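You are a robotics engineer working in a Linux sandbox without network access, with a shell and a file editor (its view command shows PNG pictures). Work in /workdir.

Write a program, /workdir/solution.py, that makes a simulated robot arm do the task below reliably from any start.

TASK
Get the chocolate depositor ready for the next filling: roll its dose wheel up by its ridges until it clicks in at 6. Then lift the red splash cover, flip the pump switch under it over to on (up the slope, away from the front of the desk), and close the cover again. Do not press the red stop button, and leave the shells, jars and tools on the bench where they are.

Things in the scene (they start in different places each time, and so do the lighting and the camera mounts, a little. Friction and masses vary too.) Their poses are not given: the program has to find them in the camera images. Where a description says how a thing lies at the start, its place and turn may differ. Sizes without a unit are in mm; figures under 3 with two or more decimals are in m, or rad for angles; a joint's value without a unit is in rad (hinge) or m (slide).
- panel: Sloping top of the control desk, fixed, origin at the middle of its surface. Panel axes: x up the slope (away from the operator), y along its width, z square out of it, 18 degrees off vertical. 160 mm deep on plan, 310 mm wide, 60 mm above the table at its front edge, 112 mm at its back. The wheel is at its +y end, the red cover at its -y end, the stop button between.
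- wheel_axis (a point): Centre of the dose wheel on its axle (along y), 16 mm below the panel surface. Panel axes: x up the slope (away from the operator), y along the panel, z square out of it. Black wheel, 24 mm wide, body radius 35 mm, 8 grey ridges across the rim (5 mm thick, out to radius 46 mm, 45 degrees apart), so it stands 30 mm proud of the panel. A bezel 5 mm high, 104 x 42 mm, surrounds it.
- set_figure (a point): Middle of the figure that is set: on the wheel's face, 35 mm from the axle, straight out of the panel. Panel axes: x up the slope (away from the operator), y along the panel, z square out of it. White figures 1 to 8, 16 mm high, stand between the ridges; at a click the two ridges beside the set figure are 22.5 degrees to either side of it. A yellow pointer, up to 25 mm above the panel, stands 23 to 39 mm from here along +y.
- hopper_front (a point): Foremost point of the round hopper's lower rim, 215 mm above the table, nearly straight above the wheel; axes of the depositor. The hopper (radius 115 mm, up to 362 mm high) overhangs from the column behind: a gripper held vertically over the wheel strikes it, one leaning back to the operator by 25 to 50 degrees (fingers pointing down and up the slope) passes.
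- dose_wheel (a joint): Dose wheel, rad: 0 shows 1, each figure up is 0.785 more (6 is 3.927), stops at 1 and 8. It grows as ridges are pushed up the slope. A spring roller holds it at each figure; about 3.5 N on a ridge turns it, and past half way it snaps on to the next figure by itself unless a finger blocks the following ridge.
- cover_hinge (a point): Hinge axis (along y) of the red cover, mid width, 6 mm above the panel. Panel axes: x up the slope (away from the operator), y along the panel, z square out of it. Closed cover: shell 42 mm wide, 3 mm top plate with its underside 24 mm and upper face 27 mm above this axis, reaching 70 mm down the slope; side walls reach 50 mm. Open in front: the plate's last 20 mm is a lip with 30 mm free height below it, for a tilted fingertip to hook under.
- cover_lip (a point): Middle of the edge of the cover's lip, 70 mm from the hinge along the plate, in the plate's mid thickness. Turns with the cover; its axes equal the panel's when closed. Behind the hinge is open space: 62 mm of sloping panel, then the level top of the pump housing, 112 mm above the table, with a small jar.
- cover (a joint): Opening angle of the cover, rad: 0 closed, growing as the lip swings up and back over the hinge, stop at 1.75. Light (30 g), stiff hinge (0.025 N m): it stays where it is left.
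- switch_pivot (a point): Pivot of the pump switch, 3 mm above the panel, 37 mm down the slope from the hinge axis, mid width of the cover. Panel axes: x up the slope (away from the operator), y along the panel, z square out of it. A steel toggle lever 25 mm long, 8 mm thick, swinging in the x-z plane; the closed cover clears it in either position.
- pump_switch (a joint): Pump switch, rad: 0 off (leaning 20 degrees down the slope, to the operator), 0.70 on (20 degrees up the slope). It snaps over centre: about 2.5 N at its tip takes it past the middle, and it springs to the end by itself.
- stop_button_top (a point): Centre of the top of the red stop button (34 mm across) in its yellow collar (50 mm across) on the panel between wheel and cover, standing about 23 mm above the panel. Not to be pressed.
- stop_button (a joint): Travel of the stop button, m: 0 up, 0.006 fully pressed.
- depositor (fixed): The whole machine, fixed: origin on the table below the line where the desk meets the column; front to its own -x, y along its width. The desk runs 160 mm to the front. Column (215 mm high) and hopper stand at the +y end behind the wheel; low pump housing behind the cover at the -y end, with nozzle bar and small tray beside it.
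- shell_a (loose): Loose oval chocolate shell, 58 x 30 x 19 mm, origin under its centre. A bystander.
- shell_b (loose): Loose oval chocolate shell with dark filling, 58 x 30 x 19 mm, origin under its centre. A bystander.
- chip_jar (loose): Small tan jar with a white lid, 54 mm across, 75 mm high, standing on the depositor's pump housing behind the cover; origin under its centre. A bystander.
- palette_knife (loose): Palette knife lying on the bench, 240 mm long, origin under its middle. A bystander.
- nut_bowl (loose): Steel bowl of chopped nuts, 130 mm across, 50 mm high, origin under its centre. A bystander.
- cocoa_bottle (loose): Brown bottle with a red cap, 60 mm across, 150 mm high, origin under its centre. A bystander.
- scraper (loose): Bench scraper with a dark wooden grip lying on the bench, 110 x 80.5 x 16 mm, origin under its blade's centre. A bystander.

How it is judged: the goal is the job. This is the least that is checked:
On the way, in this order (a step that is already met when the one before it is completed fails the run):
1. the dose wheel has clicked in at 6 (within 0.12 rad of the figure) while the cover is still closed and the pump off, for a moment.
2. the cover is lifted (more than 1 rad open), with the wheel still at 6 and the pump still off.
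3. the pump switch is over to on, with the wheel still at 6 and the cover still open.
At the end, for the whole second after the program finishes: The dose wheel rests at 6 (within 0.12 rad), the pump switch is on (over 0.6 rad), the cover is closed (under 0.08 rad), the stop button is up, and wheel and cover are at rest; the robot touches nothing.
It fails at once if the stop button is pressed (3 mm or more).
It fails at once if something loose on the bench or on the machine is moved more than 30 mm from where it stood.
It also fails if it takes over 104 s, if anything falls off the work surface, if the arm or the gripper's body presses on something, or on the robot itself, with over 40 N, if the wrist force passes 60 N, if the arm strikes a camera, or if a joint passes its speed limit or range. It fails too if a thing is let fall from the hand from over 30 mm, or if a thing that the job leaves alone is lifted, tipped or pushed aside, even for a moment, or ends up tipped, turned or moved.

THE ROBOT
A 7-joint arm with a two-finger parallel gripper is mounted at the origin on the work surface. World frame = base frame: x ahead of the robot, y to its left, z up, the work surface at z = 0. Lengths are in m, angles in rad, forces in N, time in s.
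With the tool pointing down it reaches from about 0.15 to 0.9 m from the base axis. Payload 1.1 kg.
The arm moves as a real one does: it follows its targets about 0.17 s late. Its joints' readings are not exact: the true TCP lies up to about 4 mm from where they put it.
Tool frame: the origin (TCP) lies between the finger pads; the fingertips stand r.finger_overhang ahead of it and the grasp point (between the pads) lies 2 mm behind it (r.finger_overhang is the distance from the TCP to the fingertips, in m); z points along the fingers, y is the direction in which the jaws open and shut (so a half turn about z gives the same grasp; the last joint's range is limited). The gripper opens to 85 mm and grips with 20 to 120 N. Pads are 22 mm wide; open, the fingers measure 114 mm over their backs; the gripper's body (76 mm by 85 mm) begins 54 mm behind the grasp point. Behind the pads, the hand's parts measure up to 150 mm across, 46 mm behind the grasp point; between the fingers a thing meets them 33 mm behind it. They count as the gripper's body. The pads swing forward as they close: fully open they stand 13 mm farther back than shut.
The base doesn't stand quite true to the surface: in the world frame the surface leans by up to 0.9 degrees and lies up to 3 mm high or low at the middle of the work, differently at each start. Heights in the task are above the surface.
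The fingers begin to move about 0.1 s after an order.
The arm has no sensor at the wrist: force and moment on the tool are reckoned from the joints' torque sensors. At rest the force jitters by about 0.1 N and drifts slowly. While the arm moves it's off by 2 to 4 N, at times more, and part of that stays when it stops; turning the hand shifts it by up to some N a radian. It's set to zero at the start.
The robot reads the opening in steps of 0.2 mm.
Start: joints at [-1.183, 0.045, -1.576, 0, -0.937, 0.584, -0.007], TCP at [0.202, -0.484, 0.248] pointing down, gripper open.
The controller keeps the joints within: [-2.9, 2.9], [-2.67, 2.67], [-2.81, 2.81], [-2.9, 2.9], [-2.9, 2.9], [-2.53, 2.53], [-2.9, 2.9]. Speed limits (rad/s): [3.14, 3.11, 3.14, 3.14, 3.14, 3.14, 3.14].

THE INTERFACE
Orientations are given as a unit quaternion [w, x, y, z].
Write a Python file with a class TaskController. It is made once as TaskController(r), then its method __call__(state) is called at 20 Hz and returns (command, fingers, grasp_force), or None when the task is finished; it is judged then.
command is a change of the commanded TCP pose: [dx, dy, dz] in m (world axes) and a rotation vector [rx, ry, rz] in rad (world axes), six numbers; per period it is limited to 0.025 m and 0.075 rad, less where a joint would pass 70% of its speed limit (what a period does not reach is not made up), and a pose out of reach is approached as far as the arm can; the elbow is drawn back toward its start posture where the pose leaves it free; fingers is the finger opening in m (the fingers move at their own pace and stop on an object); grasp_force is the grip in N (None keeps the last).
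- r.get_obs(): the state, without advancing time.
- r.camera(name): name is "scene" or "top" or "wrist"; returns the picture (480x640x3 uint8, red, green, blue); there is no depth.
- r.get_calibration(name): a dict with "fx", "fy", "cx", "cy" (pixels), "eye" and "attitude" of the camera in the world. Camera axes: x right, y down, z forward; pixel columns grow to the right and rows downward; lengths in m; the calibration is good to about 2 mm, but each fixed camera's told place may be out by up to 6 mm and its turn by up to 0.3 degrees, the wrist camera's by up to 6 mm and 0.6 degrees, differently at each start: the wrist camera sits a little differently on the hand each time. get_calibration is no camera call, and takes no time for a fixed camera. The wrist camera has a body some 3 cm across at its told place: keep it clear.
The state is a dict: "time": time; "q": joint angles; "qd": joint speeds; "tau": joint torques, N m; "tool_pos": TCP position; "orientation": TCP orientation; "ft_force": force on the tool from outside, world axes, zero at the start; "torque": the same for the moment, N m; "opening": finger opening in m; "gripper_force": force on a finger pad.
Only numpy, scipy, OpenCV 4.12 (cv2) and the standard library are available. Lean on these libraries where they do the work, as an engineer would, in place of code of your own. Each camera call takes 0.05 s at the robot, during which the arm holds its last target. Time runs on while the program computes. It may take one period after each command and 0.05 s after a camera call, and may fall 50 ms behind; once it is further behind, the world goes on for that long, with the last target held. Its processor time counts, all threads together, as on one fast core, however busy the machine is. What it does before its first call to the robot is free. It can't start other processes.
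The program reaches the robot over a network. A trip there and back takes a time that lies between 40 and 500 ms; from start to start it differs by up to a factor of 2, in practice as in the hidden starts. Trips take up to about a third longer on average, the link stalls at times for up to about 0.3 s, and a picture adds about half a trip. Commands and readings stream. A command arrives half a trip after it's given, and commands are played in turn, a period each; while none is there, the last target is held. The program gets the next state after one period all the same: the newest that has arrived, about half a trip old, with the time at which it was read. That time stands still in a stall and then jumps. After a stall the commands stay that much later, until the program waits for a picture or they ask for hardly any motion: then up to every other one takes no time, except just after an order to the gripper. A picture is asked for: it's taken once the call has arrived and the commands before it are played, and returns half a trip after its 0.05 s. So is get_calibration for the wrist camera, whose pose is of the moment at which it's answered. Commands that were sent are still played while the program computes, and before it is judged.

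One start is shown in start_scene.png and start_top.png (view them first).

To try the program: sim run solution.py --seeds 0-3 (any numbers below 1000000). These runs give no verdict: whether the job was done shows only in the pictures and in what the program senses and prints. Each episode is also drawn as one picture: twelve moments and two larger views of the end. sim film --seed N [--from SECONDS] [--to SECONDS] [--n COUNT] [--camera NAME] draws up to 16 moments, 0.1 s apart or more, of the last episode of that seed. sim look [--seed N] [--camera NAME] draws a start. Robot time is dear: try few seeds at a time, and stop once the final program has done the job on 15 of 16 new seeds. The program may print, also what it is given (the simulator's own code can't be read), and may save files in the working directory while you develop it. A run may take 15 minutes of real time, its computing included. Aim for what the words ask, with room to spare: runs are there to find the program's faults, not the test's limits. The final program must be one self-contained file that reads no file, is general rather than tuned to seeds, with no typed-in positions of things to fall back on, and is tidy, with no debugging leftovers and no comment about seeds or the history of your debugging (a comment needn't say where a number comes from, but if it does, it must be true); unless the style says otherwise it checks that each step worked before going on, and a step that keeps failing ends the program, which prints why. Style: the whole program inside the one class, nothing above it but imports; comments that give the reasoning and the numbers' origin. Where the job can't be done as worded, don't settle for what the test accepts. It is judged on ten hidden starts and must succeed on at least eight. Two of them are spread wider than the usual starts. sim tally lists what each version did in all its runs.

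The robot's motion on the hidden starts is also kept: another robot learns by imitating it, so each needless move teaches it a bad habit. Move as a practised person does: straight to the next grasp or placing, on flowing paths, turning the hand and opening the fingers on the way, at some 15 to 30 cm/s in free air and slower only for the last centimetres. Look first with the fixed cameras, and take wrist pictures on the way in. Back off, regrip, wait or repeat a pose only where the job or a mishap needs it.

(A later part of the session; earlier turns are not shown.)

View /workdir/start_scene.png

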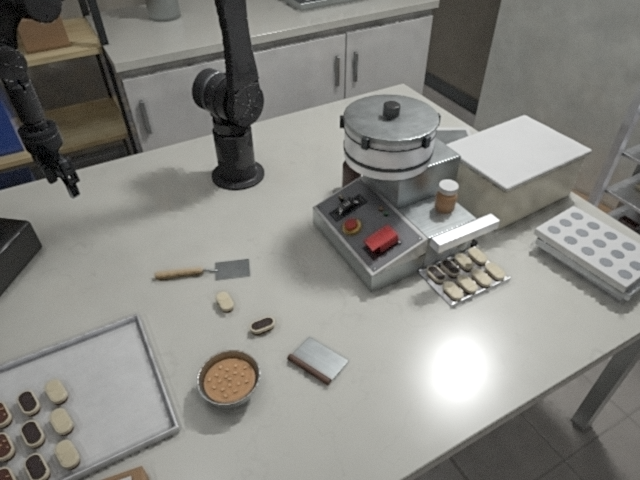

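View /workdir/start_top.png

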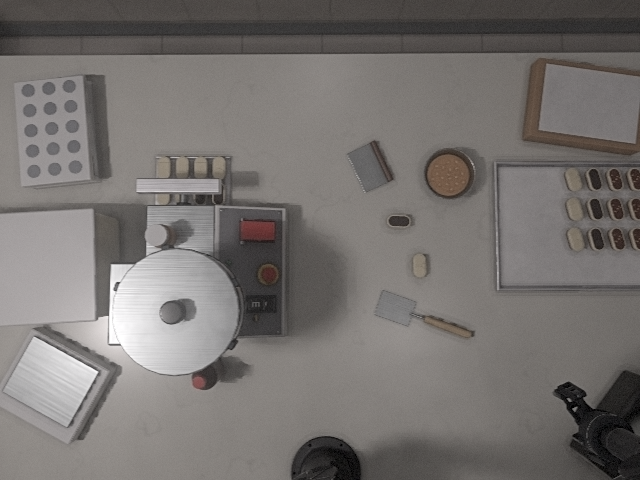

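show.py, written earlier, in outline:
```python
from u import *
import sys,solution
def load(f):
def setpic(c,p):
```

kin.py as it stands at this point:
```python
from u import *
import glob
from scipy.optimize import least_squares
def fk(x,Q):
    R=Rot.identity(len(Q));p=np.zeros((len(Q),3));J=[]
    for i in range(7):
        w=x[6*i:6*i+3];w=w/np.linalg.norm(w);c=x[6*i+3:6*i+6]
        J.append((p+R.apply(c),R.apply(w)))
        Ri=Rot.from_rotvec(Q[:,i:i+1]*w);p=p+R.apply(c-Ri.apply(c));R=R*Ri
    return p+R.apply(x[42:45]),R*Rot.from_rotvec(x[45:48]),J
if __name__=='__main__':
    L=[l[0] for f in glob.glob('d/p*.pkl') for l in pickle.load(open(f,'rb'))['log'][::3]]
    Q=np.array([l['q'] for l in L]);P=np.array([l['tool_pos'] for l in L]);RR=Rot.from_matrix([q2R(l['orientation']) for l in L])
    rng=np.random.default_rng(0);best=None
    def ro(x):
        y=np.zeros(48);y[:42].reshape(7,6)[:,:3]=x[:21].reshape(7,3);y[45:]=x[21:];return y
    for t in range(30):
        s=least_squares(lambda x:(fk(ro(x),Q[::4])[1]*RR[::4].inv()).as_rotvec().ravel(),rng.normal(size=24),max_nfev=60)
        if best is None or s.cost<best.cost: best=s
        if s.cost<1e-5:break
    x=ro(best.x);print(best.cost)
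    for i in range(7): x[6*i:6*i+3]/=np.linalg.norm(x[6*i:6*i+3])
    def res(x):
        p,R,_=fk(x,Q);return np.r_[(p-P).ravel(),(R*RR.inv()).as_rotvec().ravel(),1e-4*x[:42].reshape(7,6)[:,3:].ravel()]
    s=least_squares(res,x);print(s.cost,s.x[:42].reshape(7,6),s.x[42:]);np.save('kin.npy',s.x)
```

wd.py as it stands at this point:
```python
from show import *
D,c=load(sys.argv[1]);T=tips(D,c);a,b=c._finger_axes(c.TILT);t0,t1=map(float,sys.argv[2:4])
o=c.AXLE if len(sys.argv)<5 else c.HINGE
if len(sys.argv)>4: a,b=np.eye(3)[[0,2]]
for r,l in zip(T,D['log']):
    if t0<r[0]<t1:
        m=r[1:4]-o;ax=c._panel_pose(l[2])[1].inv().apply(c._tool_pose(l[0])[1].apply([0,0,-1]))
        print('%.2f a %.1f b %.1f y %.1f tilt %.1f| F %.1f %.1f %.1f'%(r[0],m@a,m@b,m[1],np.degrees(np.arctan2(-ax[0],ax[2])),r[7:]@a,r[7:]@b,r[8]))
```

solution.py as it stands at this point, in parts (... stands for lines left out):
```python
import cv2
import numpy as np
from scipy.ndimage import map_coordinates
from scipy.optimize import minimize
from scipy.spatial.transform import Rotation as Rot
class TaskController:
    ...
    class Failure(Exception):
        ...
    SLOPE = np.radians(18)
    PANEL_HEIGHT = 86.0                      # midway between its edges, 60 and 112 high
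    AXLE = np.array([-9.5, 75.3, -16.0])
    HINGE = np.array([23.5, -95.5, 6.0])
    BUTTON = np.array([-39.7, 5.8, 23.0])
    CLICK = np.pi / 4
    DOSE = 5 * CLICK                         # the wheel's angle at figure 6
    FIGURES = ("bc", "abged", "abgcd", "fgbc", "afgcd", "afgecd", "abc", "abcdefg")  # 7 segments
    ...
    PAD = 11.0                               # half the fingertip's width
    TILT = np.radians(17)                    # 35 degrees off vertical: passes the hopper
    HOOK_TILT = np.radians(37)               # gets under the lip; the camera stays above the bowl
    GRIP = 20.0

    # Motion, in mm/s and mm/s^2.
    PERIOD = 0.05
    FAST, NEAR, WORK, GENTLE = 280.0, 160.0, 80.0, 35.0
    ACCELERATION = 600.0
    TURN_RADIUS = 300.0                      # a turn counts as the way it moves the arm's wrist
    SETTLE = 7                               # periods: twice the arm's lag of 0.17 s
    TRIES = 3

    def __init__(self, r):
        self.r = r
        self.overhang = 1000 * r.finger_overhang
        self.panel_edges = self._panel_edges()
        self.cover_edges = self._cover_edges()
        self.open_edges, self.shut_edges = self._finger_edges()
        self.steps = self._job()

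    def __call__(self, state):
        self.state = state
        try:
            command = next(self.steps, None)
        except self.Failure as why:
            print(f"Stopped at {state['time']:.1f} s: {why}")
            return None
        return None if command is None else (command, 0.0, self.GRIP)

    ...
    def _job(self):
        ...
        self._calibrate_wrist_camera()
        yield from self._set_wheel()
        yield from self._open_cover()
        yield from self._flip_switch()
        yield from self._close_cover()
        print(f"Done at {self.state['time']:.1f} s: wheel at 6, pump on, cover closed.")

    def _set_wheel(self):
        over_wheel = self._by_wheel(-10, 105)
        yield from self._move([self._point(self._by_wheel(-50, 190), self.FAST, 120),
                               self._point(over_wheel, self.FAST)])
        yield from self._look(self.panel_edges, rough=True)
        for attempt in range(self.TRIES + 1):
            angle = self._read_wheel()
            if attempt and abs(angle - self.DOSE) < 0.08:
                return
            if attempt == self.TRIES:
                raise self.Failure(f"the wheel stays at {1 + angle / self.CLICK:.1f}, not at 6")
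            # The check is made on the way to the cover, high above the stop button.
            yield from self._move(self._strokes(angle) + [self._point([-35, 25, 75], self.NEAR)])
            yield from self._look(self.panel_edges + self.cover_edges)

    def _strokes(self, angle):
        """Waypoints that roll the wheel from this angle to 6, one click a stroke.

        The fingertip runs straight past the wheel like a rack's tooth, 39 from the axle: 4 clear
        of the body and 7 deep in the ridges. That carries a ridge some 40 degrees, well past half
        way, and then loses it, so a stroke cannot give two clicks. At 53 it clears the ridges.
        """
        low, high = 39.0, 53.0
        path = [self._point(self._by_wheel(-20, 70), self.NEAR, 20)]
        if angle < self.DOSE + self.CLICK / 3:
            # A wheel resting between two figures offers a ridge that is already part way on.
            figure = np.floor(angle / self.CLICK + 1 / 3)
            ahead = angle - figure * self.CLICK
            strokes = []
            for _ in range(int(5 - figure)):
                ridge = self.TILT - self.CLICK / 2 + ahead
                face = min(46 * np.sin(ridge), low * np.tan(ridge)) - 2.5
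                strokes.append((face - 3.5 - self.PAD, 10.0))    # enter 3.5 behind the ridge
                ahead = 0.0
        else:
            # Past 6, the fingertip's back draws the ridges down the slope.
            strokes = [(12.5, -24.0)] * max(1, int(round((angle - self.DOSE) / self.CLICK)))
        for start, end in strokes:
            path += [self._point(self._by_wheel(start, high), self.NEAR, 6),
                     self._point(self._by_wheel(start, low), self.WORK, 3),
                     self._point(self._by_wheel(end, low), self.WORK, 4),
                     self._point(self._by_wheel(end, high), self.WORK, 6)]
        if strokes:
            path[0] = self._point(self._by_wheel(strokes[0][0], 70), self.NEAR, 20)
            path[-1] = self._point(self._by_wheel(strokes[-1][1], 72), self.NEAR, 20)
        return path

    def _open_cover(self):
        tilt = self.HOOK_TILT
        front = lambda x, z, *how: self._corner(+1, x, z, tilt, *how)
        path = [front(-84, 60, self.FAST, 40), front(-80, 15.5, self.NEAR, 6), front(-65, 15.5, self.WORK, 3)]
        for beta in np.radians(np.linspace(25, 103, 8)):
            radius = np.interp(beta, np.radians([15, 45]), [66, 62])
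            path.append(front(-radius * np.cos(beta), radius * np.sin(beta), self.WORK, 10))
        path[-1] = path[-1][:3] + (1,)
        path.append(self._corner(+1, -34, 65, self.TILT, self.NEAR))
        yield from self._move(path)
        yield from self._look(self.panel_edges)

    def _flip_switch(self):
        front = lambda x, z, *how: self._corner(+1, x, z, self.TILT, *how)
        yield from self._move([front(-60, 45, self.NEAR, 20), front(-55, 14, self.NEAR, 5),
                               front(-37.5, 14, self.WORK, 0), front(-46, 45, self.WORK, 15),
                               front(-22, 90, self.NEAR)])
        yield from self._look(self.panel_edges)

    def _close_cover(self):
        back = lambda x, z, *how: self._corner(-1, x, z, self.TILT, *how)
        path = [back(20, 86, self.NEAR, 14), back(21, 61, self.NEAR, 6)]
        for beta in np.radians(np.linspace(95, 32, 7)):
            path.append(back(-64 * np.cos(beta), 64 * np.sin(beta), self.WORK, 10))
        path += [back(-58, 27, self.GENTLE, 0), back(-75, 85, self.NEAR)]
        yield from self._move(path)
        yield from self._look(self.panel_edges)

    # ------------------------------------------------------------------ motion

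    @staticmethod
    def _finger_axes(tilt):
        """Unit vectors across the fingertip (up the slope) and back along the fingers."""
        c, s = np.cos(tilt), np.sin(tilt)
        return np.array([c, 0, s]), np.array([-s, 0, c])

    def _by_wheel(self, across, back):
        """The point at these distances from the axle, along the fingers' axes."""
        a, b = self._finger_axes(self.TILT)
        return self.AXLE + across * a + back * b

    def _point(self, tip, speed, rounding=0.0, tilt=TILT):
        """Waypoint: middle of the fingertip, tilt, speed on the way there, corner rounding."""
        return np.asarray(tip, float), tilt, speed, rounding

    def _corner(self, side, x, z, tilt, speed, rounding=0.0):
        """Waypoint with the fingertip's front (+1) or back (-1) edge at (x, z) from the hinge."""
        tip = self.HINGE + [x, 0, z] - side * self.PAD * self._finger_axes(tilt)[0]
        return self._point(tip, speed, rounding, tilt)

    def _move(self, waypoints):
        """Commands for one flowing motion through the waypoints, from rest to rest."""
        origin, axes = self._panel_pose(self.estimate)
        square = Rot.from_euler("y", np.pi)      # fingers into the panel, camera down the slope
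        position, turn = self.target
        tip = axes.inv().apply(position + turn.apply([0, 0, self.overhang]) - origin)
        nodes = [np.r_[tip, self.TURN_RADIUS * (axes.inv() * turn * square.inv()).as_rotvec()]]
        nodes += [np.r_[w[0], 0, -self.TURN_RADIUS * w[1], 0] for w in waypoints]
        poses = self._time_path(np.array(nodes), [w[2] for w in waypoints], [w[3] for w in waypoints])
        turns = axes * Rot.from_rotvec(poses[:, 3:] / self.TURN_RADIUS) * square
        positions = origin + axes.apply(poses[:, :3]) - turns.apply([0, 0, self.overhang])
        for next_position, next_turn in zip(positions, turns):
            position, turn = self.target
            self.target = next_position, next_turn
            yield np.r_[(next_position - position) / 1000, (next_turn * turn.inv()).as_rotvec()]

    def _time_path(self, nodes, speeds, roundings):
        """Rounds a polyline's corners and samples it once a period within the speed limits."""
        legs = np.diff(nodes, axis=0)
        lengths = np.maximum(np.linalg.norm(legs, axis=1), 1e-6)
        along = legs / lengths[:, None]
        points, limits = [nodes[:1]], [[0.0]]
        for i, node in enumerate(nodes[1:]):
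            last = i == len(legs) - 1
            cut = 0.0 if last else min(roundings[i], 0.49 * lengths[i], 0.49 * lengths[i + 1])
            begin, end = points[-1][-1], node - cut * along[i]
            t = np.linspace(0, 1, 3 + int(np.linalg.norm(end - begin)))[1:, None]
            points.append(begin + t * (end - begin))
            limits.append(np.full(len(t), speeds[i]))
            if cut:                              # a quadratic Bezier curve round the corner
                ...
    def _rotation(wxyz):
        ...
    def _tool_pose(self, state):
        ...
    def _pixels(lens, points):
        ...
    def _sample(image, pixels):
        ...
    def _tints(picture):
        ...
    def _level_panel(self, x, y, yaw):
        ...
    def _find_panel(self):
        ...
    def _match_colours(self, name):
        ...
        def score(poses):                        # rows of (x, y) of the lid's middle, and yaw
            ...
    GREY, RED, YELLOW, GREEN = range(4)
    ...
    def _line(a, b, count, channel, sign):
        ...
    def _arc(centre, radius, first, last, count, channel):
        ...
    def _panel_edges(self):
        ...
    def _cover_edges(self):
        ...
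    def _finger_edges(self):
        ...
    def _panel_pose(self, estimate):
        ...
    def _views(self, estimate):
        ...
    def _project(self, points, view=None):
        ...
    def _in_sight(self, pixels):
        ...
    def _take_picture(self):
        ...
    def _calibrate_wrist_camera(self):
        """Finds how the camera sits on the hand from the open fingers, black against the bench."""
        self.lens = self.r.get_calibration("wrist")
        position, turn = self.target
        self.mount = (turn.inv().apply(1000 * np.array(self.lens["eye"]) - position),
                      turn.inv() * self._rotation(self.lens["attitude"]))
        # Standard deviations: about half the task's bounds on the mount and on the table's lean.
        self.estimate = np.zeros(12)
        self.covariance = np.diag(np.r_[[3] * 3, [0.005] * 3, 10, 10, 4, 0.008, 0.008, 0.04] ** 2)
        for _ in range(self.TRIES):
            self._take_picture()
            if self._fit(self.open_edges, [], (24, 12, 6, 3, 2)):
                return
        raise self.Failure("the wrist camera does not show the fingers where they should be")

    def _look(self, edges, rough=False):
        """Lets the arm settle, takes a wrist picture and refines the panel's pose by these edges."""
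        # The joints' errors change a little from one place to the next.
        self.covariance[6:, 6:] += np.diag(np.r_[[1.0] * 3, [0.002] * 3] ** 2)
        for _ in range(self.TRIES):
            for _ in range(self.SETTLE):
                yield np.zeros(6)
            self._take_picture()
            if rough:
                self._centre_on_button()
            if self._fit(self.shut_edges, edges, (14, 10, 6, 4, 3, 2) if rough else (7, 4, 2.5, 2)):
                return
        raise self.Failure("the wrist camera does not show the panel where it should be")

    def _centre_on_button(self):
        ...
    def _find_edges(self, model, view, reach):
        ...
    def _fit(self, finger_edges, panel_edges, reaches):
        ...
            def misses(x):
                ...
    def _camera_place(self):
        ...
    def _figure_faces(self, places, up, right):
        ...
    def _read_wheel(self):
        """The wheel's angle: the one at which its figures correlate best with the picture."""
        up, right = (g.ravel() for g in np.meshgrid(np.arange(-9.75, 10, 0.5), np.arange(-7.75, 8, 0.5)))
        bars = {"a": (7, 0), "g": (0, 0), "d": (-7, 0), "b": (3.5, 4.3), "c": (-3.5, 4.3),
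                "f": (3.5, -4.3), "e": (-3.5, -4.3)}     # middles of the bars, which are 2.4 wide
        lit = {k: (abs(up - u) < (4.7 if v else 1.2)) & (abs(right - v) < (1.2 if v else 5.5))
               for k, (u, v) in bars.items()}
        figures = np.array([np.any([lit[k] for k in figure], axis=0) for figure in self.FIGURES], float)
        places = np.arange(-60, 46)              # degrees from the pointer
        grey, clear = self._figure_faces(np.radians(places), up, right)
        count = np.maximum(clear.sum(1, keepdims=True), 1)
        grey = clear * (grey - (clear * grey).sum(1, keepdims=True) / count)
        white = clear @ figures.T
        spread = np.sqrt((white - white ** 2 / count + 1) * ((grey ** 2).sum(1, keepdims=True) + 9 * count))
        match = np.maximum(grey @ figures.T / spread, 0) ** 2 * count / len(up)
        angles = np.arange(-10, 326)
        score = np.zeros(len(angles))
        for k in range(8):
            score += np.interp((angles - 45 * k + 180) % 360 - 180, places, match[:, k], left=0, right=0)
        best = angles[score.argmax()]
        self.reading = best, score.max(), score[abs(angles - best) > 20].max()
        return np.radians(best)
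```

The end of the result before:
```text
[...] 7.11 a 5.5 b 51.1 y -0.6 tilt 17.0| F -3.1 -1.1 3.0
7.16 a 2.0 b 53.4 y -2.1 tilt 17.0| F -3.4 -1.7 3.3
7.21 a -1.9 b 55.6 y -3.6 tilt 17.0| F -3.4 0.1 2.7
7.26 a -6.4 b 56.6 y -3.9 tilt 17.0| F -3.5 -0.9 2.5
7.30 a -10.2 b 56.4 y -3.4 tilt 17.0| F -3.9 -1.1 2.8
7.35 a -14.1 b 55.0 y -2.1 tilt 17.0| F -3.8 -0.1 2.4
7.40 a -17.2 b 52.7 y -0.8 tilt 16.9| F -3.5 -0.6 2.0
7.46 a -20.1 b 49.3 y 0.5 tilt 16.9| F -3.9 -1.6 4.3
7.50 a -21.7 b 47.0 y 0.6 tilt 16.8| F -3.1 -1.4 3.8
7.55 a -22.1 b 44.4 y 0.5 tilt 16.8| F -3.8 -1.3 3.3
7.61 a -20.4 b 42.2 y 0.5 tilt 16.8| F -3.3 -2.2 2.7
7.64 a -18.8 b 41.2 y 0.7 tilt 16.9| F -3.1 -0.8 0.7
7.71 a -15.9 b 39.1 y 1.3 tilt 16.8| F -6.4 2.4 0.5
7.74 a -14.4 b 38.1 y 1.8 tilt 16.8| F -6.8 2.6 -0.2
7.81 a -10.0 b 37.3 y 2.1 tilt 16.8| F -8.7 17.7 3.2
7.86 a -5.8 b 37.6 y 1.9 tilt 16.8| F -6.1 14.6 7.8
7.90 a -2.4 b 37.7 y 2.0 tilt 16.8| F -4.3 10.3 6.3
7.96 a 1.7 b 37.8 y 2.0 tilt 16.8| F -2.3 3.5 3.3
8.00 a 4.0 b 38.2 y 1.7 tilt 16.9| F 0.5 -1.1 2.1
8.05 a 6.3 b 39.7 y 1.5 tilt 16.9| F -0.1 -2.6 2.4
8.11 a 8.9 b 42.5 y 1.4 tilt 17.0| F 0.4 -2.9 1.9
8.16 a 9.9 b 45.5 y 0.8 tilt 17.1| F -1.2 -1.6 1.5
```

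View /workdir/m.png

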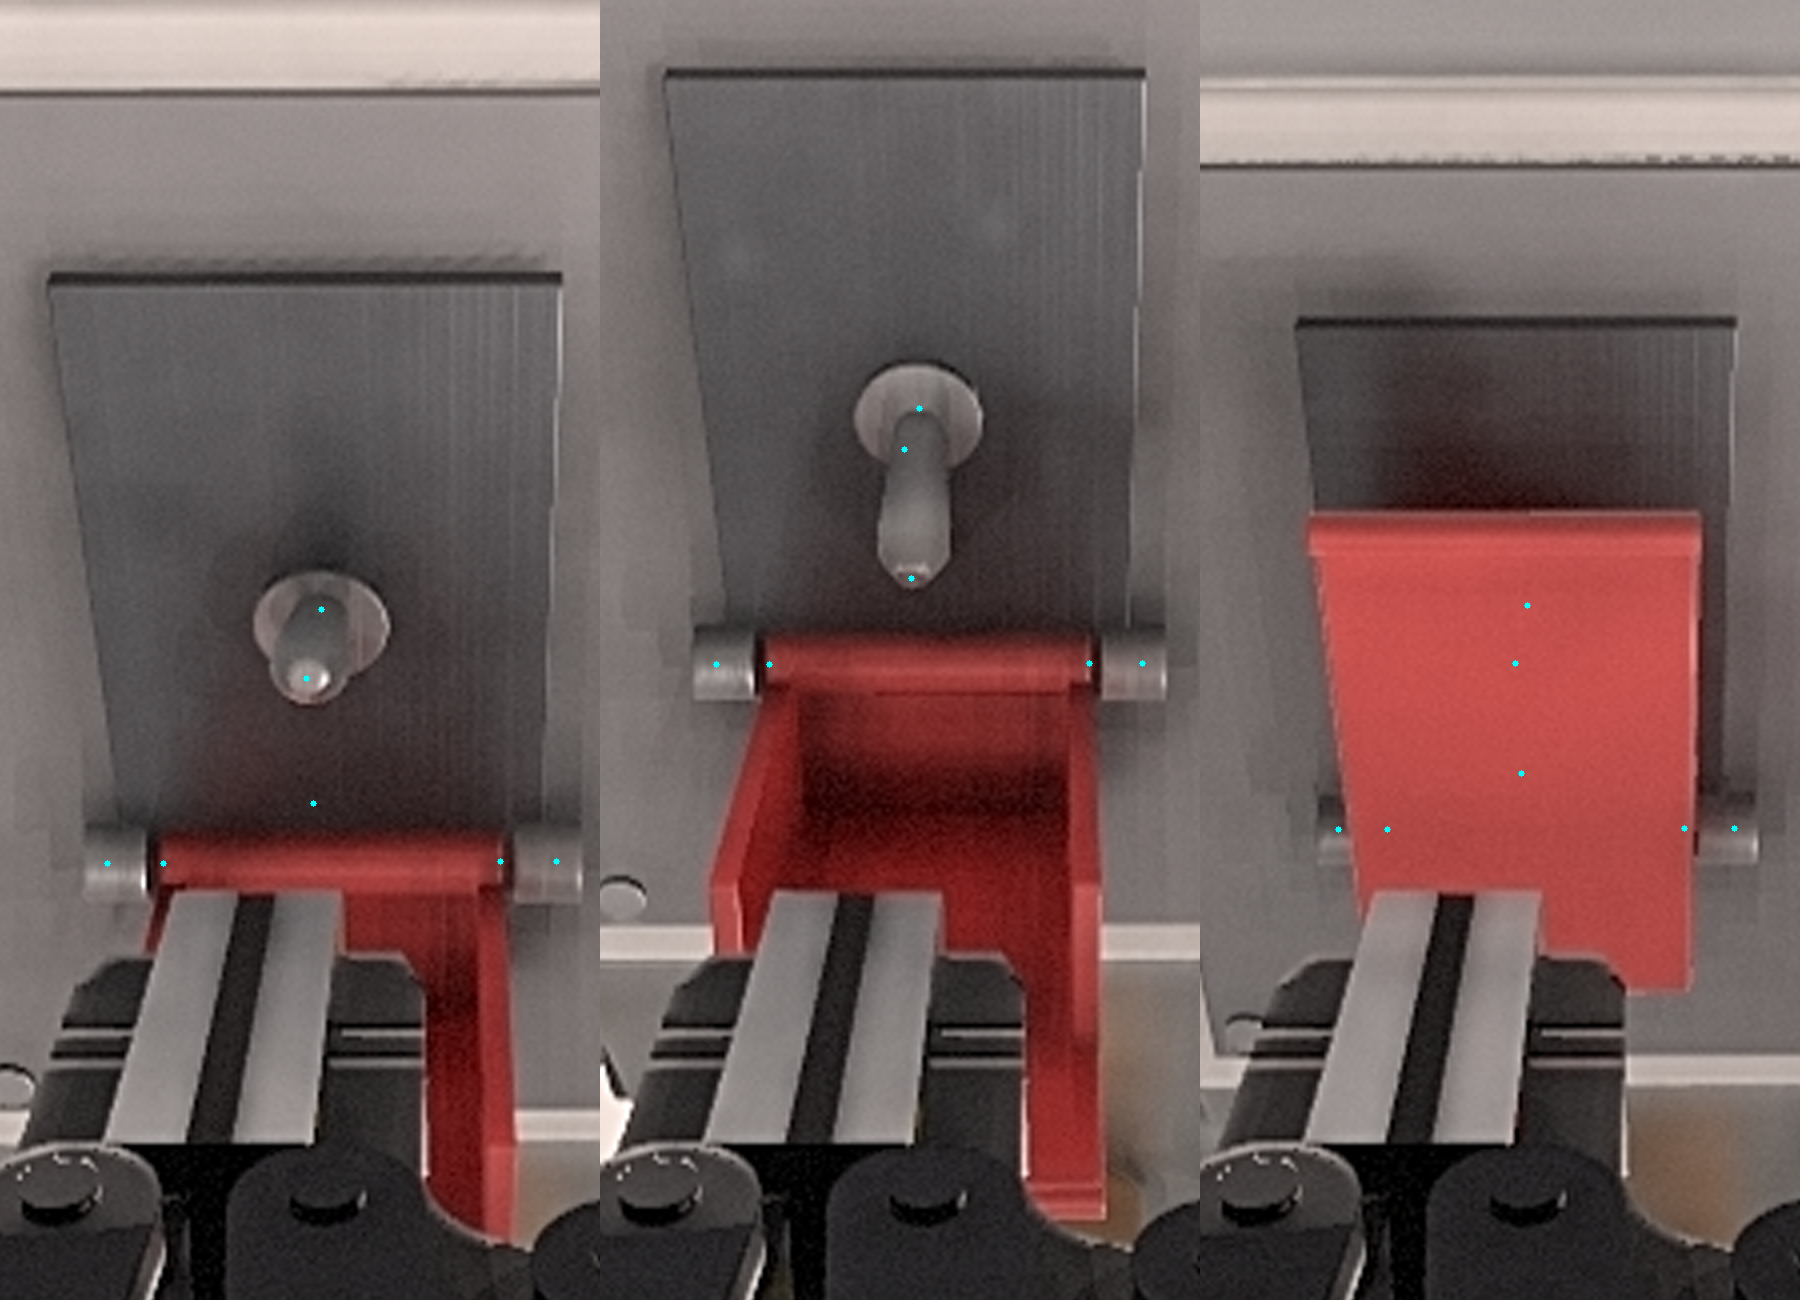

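```bash
cd /workdir; cat > dyn.py <<'E'
from show import *
from kin import fk
from scipy.interpolate import interp1d
K=np.load('kin.npy')
A=[];B=[]
for f in sys.argv[1:]:
  D,c=load(f);L=D['log']
  t=np.array([l[0]['time'] for l in L]);Q=np.array([l[0]['q'] for l in L]);QD=np.array([l[0]['qd'] for l in L])
  p,R,J=fk(K,Q);tip=p+R.apply([0,0,.017]);Jv=np.stack([np.cross(w,tip-o) for o,w in J],2)*1e3
  C=np.array([l[1][0]+l[1][1].apply([0,0,17]) for l in L]);Cf=interp1d(np.arange(len(C)),C,axis=0)
  for i in range(12,len(L)-2):
    if not(.05<t[i+1]-t[i-1]<.15) or np.linalg.norm(L[i][0]['ft_force'])>7: continue
    v=Jv[i]@QD[i]
    if np.linalg.norm(v)<15: continue
    s=np.arange(i-11,i-4,.02);d=tip[i]*1e3-Cf(s);k=np.linalg.norm(d,axis=1).argmin()
    if k in(0,len(s)-1): continue
    u=Cf(s[k+1])-Cf(s[k-1]);u/=np.linalg.norm(u)+1e-12;Pp=np.eye(3)-np.outer(u,u)
    qdd=(QD[i+1]-QD[i-1])/(t[i+1]-t[i-1])
    A.append(Pp@np.hstack([Jv[i]*QD[i],Jv[i]*qdd,Jv[i]*np.tanh(QD[i]/.01)*1e-3]));B.append(Pp@d[k])
A=np.vstack(A);B=np.concatenate(B);print(len(B),B.std())
for cols in (np.r_[:7],np.r_[7:14],np.r_[14:21],np.r_[:14],np.r_[:21]):
    x=np.linalg.solve(A[:,cols].T@A[:,cols]+np.diag(np.where(cols<14,3e3,1)),A[:,cols].T@B);print((B-A[:,cols]@x).std().round(2));print(x.reshape(-1,7))
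E
python3 dyn.py d/r6071_881.pkl; python3 wd.py d/r6071_881.pkl 16.8 17.6 c;python3 wd.py d/r6071_881.pkl 20.8 21.9 c
```

```text
741 1.2684734393923591
1.11
[[ 0.0135  0.0025 -0.0074  0.0119 -0.0059  0.0037  0.    ]]
1.22
[[-0.0006 -0.0028 -0.0021 -0.0015  0.0008 -0.0006 -0.    ]]
1.08
[[-0.7038  0.029  -2.2009  0.093  -0.6735 -2.2031  0.    ]]
1.06
[[ 0.0042 -0.0054 -0.0157  0.004  -0.019  -0.0032  0.    ]
 [-0.0014 -0.003  -0.0019 -0.0022  0.0002 -0.0006  0.    ]]
0.96
[[ 0.0102 -0.0063 -0.003   0.0008 -0.0121 -0.0068  0.    ]
 [-0.001  -0.0034 -0.002  -0.0023  0.002  -0.0025  0.    ]
 [-1.7698  0.818  -2.271   0.0152  0.0125 -1.4644  0.    ]]
16.82 a -52.8 b 59.1 y -3.4 tilt 16.9| F -3.0 -1.5 3.1
16.86 a -56.7 b 55.4 y -3.0 tilt 16.8| F -0.6 -2.4 2.4
16.90 a -60.6 b 50.9 y -2.5 tilt 16.8| F -3.0 -2.4 2.1
16.98 a -66.4 b 40.4 y -1.3 tilt 16.7| F -4.6 -0.7 3.3
17.03 a -68.0 b 34.0 y -1.0 tilt 16.8| F -2.6 -1.1 1.4
17.08 a -69.0 b 28.0 y -1.0 tilt 16.8| F -3.2 -2.6 1.7
17.13 a -69.0 b 22.6 y -0.8 tilt 16.8| F -1.6 -2.0 3.5
17.19 a -67.8 b 17.6 y -0.4 tilt 16.9| F -1.2 -3.7 2.8
17.24 a -65.8 b 14.7 y -0.2 tilt 16.9| F -2.3 -2.8 3.1
17.28 a -63.4 b 13.2 y -0.1 tilt 16.9| F -2.9 -1.4 2.2
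17.34 a -59.5 b 12.0 y 0.2 tilt 16.9| F -3.4 -4.0 1.4
17.38 a -57.6 b 11.3 y 0.3 tilt 16.9| F -7.9 -1.6 1.0
17.44 a -54.3 b 10.2 y 0.6 tilt 16.8| F -5.7 -0.9 1.3
17.47 a -53.3 b 9.9 y 0.9 tilt 16.8| F -4.3 -0.2 0.7
17.51 a -51.7 b 9.5 y 1.4 tilt 16.9| F -4.6 -1.6 1.0
17.57 a -49.8 b 9.2 y 1.9 tilt 16.9| F -2.2 -2.7 2.6
20.81 a -11.6 b 64.4 y -0.9 tilt 16.9| F -3.3 -0.5 1.4
20.86 a -15.3 b 62.9 y -0.9 tilt 16.9| F -3.2 -2.7 2.2
20.90 a -18.3 b 61.3 y -0.8 tilt 16.9| F -3.5 -2.6 1.5
20.95 a -21.8 b 59.2 y -0.6 tilt 16.9| F -1.9 -1.5 2.0
21.01 a -25.7 b 56.4 y -0.1 tilt 16.9| F -1.6 -1.6 0.9
21.05 a -28.3 b 54.3 y 0.2 tilt 16.9| F -3.6 -1.3 1.4
21.09 a -30.8 b 52.0 y 0.7 tilt 16.9| F -3.6 -0.6 0.4
21.14 a -33.7 b 49.2 y 1.0 tilt 16.9| F -4.2 -2.7 1.5
21.20 a -36.9 b 45.8 y 0.9 tilt 16.9| F -2.9 -2.8 0.1
21.23 a -38.7 b 43.8 y 0.9 tilt 16.9| F -2.5 -1.2 2.0
21.31 a -42.0 b 39.5 y 0.8 tilt 16.9| F -1.7 -1.6 2.6
21.36 a -43.7 b 37.0 y 0.7 tilt 16.9| F -3.4 -1.3 3.3
21.41 a -45.0 b 35.0 y 0.7 tilt 16.9| F -2.6 -0.9 2.5
21.45 a -45.8 b 33.6 y 0.6 tilt 16.9| F -2.4 -1.4 3.0
21.51 a -46.5 b 32.2 y 0.5 tilt 16.9| F -2.1 -1.6 3.5
21.52 a -46.7 b 31.9 y 0.4 tilt 16.9| F -1.8 -1.3 2.7
21.57 a -46.9 b 31.4 y 0.3 tilt 16.9| F -1.6 -1.2 2.0
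21.66 a -47.4 b 31.4 y 0.1 tilt 16.9| F -1.9 -1.5 2.2
21.68 a -47.7 b 31.5 y -0.0 tilt 16.9| F -1.9 -1.3 2.4
21.73 a -48.7 b 31.8 y -0.4 tilt 16.9| F -1.5 -2.0 2.4
21.79 a -50.2 b 33.3 y -0.7 tilt 17.0| F -1.1 -3.2 0.3
21.84 a -51.3 b 36.5 y 0.7 tilt 17.1| F -0.3 -2.7 2.5
21.89 a -52.8 b 42.1 y 1.7 tilt 17.1| F -3.1 -2.2 3.8
```

```bash
cd /workdir; python3 - <<'E'
s=open('solution.py').read()
a=s.index('    def _set_wheel(self):');b=s.index('    # ------------------------------------------------------------------ motion')
s=s[:a]+'''    def _set_wheel(self):
        # From 60 above the ridges the camera shows the set figure and the next one.
        yield from self._move([self._point(self._by_wheel(-10, 105), self.FAST)])
        yield from self._look(self.panel_edges, rough=True)
        angle = yield from self._wheel_angle()
        for _ in range(self.TRIES):
            # The check is made on the way to the cover, 50 above the stop button.
            yield from self._move(self._strokes(angle) + [self._point([-35, 25, 75], self.NEAR)])
            yield from self._look(self.panel_edges + self.cover_edges)
            angle = yield from self._wheel_angle()
            if abs(angle - self.DOSE) < 0.09:    # the task allows 0.12
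                return
        raise self.Failure(f"the wheel stays at {1 + angle / self.CLICK:.1f}, not at 6")

    def _wheel_angle(self):
        for _ in range(self.TRIES):
            angle = self._read_wheel()
            if angle is not None:
                return angle
            yield from self._look(self.panel_edges)
        raise self.Failure("the wheel's figures cannot be read")

    def _strokes(self, angle):
        """Waypoints that roll the wheel from this angle to 6, one click a stroke.

        The fingertip runs straight past the wheel like a rack's tooth, 41 from the axle: midway
        between the body (35) and the ridges' tops (46). That carries a ridge some 35 degrees, well
        past half way, and then loses it, so a stroke cannot give two clicks. The stroke goes on
        until the following ridge has room to click in behind the finger.
        """
        low, high, clear = 41.0, 55.0, 72.0
        # A wheel that rests between two figures offers a ridge that is already part of the way on.
        figure = int(np.floor(angle / self.CLICK + 1 / 3))
        ahead = angle - figure * self.CLICK
        strokes = []
        for _ in range(5 - figure):
            ridge = self.TILT - self.CLICK / 2 + ahead           # its angle from the fingers' axis
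            face = min(46 * np.sin(ridge), low * np.tan(ridge)) - 2.5
            strokes.append((face - 3.5 - self.PAD, 10.0))        # enter 3.5 behind the ridge
            ahead = 0.0
        if not strokes and abs(angle - self.DOSE) >= 0.09:
            # Too far, or not clicked in: the same stroke backward draws a ridge down the slope.
            back = max(1, int(round((angle - self.DOSE) / self.CLICK)))
            entry = 46 * np.sin(self.TILT - self.CLICK / 2 + ahead - self.CLICK * (ahead > 0.3)) + 6 + self.PAD
            strokes = [(entry, -22.0)] + [(12.5, -22.0)] * (back - 1)
        path = []
        for i, (start, end) in enumerate(strokes):
            first, last = i == 0, i == len(strokes) - 1
            path += [self._point(self._by_wheel(start, clear if first else high), self.NEAR, 15 if first else 6),
                     self._point(self._by_wheel(start, low), self.WORK, 3),
                     self._point(self._by_wheel(end, low), self.WORK, 4),
                     self._point(self._by_wheel(end, clear if last else high), self.NEAR, 15 if last else 6)]
        return path

    def _open_cover(self):
        """Hooks the fingertip's front edge under the lip and carries it round the hinge to 1.4 rad.

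        At this tilt the fingertip is 13 high. With its front edge 15.5 above the hinge it passes
        8 under the lip and 8 over the panel. It goes up as soon as it meets the lip (wedging
        further in could jam on the grippy pad), and stays 62 or more from the hinge, outside the
        lever and the side walls, which reach 55.
        """
        def front(angle, along, up, speed, rounding):
            return self._edge_point(+1, *self._on_cover(angle, along, up), self.HOOK_TILT, speed, rounding)

        angle = 0.0
        for _ in range(self.TRIES):
            path = [self._edge_point(+1, -84, 60, self.HOOK_TILT, self.FAST, 40),
                    front(angle, -80, 15.5, self.NEAR, 6), front(angle, -65, 15.5, self.WORK, 3),
                    front(angle + 0.15, -62.5, 20, self.WORK, 10)]
            path += [front(a, -57.5, 24, self.SWING, 10) for a in np.arange(1.2, angle + 0.3, -0.2)[::-1]]
            # The check is made from outside the cover's sweep, while the hand turns for the switch.
            path += [front(1.4, -57.5, 24, self.SWING, 0), self._edge_point(+1, -28, 80, self.TILT, self.NEAR)]
            yield from self._move(path)
            yield from self._look(self.panel_edges)
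            angle = self._read_cover()
            if angle > 1.15:                     # the task asks for more than 1
                return
        raise self.Failure(f"the cover opens to only {angle:.2f} rad")

    def _flip_switch(self):
        """Pushes the lever 17 above its pivot. There the fingertip meets it at -48 from the hinge,
        takes it over the middle at -41 and would press it on its stop at -35."""
        def front(x, z, speed, rounding=0.0):
            return self._edge_point(+1, x, z, self.TILT, speed, rounding)

        for attempt in range(self.TRIES):
            # The check is made on the way up over the lip.
            yield from self._move([front(-60, 45, self.NEAR, 20), front(-55, 14, self.NEAR, 5),
                                   front(-37.5 + attempt, 14, self.WORK), front(-46, 45, self.NEAR, 15),
                                   front(-18, 91, self.NEAR)])
            yield from self._look(self.panel_edges)
            if self._switch_is_on():
                return
        raise self.Failure("the pump switch stays off")

    def _close_cover(self):
        """Reaches over the lip and draws the cover down with the fingertip's back edge, 12 in from
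        the lip on the plate's upper face (27 above the hinge), until that face lies level."""
        def back(x, z, speed, rounding=0.0):
            return self._edge_point(-1, x, z, self.TILT, speed, rounding)

        angle = self._read_cover()
        for attempt in range(self.TRIES):
            x, z = self._on_cover(angle, -56, 35)                # 8 behind the plate
            path = [back(x, 86, self.NEAR, 14), back(x, z, self.NEAR, 6)]    # the lip reaches 75
            path += [back(*self._on_cover(a, -58, 27), self.SWING, 10) for a in np.arange(0.15, angle - 0.1, 0.2)[::-1]]
            path += [back(-58, 26.5 - attempt, self.GENTLE), back(-72, 80, self.NEAR)]
            yield from self._move(path)
            yield from self._look(self.panel_edges)
            angle = self._read_cover()
            if angle < 0.05:                     # the task allows 0.08
                return
        raise self.Failure(f"the cover stays {angle:.2f} rad open")

    @staticmethod
    def _on_cover(angle, along, up):
        """(x, z) from the hinge of the point that is at (along, up) while the cover is closed."""
        c, s = np.cos(angle), np.sin(angle)
        return along * c + up * s, up * c - along * s

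'''+s[b:]
s=s.replace("def _corner(self","def _edge_point(self")
s=s.replace("FAST, NEAR, WORK, GENTLE = 280.0, 160.0, 80.0, 35.0\n    ACCELERATION = 600.0","FAST, NEAR, SWING, WORK, GENTLE = 290.0, 170.0, 100.0, 55.0, 35.0\n    ACCELERATION = 450.0                     # sharper bends throw the fingertip some mm off its path")
s=s.replace("SETTLE = 7                               # periods: twice the arm's lag of 0.17 s","SETTLE = 6                               # periods: nearly twice the arm's lag of 0.17 s")
s=s.replace("""            self._take_picture()
            if rough:""","""            self._take_picture()
            if np.linalg.norm(self.seen_from[0] - self.target[0]) > 5:
                self.target = self.seen_from     # motion that the controller cut short is not made up
            if rough:""")
s=s.replace("""        return np.radians(best)
""","""        sure = score.max() > 0.3 and score.max() - score[abs(angles - best) > 20].max() > 0.05
        return np.radians(best) if sure else None

    def _read_cover(self):
        \"\"\"The cover's angle: the one at which its outline best fits the red in the picture.\"\"\"
        r, g, b = cv2.split(cv2.GaussianBlur(self.picture, (0, 0), 1.0).astype(np.float32))
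        excess = r - g - abs(g - b)
        red = (excess > 40) | (excess > 0.35 * (r + 20))         # lit, or in shadow
        pixels = np.dstack(np.meshgrid(np.arange(640), np.arange(480)))
        # The hand may hide the cover, and glare may bleach it: neither counts against an angle.
        votes = red.astype(np.float32) - (~red & self._in_sight(pixels) & (r < 225))
        # Ranges along, across and above the hinge: top plate, lip's bead, side walls, back wall.
        boxes = (((-70, 3), (-21, 21), (24, 27)), ((-72, -68), (-21, 21), (23.5, 27.5)),
                 ((-50, 3), (-21, -18), (-2, 24)), ((-50, 3), (18, 21), (-2, 24)), ((-3, 3), (-21, 21), (-2, 24)))
        along, y, up = np.array([np.array(np.meshgrid(*box)).reshape(3, -1) for box in boxes]).transpose(1, 0, 2)
        view = self._views(self.estimate)[1]

        def score(angle):
            x, z = self._on_cover(angle, along, up)
            outline = np.zeros(red.shape, np.uint8)
            for corners in self._project(self.HINGE + np.dstack([x, y, z]), view):
                cv2.fillConvexPoly(outline, cv2.convexHull(np.round(8 * corners).astype(np.int32)), 1, shift=3)
            return cv2.mean(votes, outline)[0] * cv2.countNonZero(outline)

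        rough = max(np.arange(0, 1.76, 0.07), key=score)
        return max(rough + np.arange(-0.05, 0.051, 0.01), key=score)

    def _switch_is_on(self):
        \"\"\"Whether the outline of the lever's head is sharper where on would put it than where off would.\"\"\"
        sharpness = []
        for lean in np.radians([-20, 20]):
            direction = np.array([np.sin(lean), 0, np.cos(lean)])
            pivot = self.HINGE + [-37, 0, -3]
            # The head is 8 thick at 19 from the pivot, and tapers to its tip at 25.
            centres = pivot + np.outer([19, 23.5], direction)
            pixels = self._project(centres)
            radii = np.array([4, 2]) * self.lens["fx"] / np.linalg.norm(centres - self._camera_place(), axis=1)
            turn = np.radians(np.linspace(-10, 190, 21))         # the far side; the stem hides the near one
            normals = np.c_[np.cos(turn), np.sin(turn)]
            outer = (normals @ pixels.T + radii).argmax(1)
            outline = pixels[outer] + radii[outer, None] * normals
            across = outline[:, None] + np.arange(-2.5, 2.6, 0.5)[:, None] * normals[:, None]
            profile = self._sample(self.channels[self.GREY], across)
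            sharpness.append(np.sqrt(abs(profile[:, 4:] - profile[:, :-4]).max(1)).mean())
        self.sharp = sharpness
        return sharpness[1] > sharpness[0]
""")
open('solution.py','w').write(s)
h=open('hooks.py').read()
h=h.replace("    def __call__","""    def _read_cover(s):
        a=super()._read_cover();print('cover %.2f'%a);return a
    def _switch_is_on(s):
        a=super()._switch_is_on();print('switch',a,np.round(s.sharp,2));return a
    def __call__""")
open('hooks.py','w').write(h)
E
cat > chk.py <<'E'
from show import *
import time
for f in sys.argv[1:]:
  D,c=load(f);o=[]
  for p in D['pics'][3:]:
    setpic(c,p);t=time.process_time();a=c._read_cover();t=time.process_time()-t;c._switch_is_on();o.append((round(float(a),2),np.round(c.sharp,1).tolist()))
  print(f,o,round(t,3))
E
python3 chk.py d/r*.pkl
```

```text
d/r6071_881.pkl [(1.46, [6.099999904632568, 1.7000000476837158]), (1.47, [3.0999999046325684, 6.400000095367432]), (0.02, [1.100000023841858, 1.100000023841858])] 0.013
```

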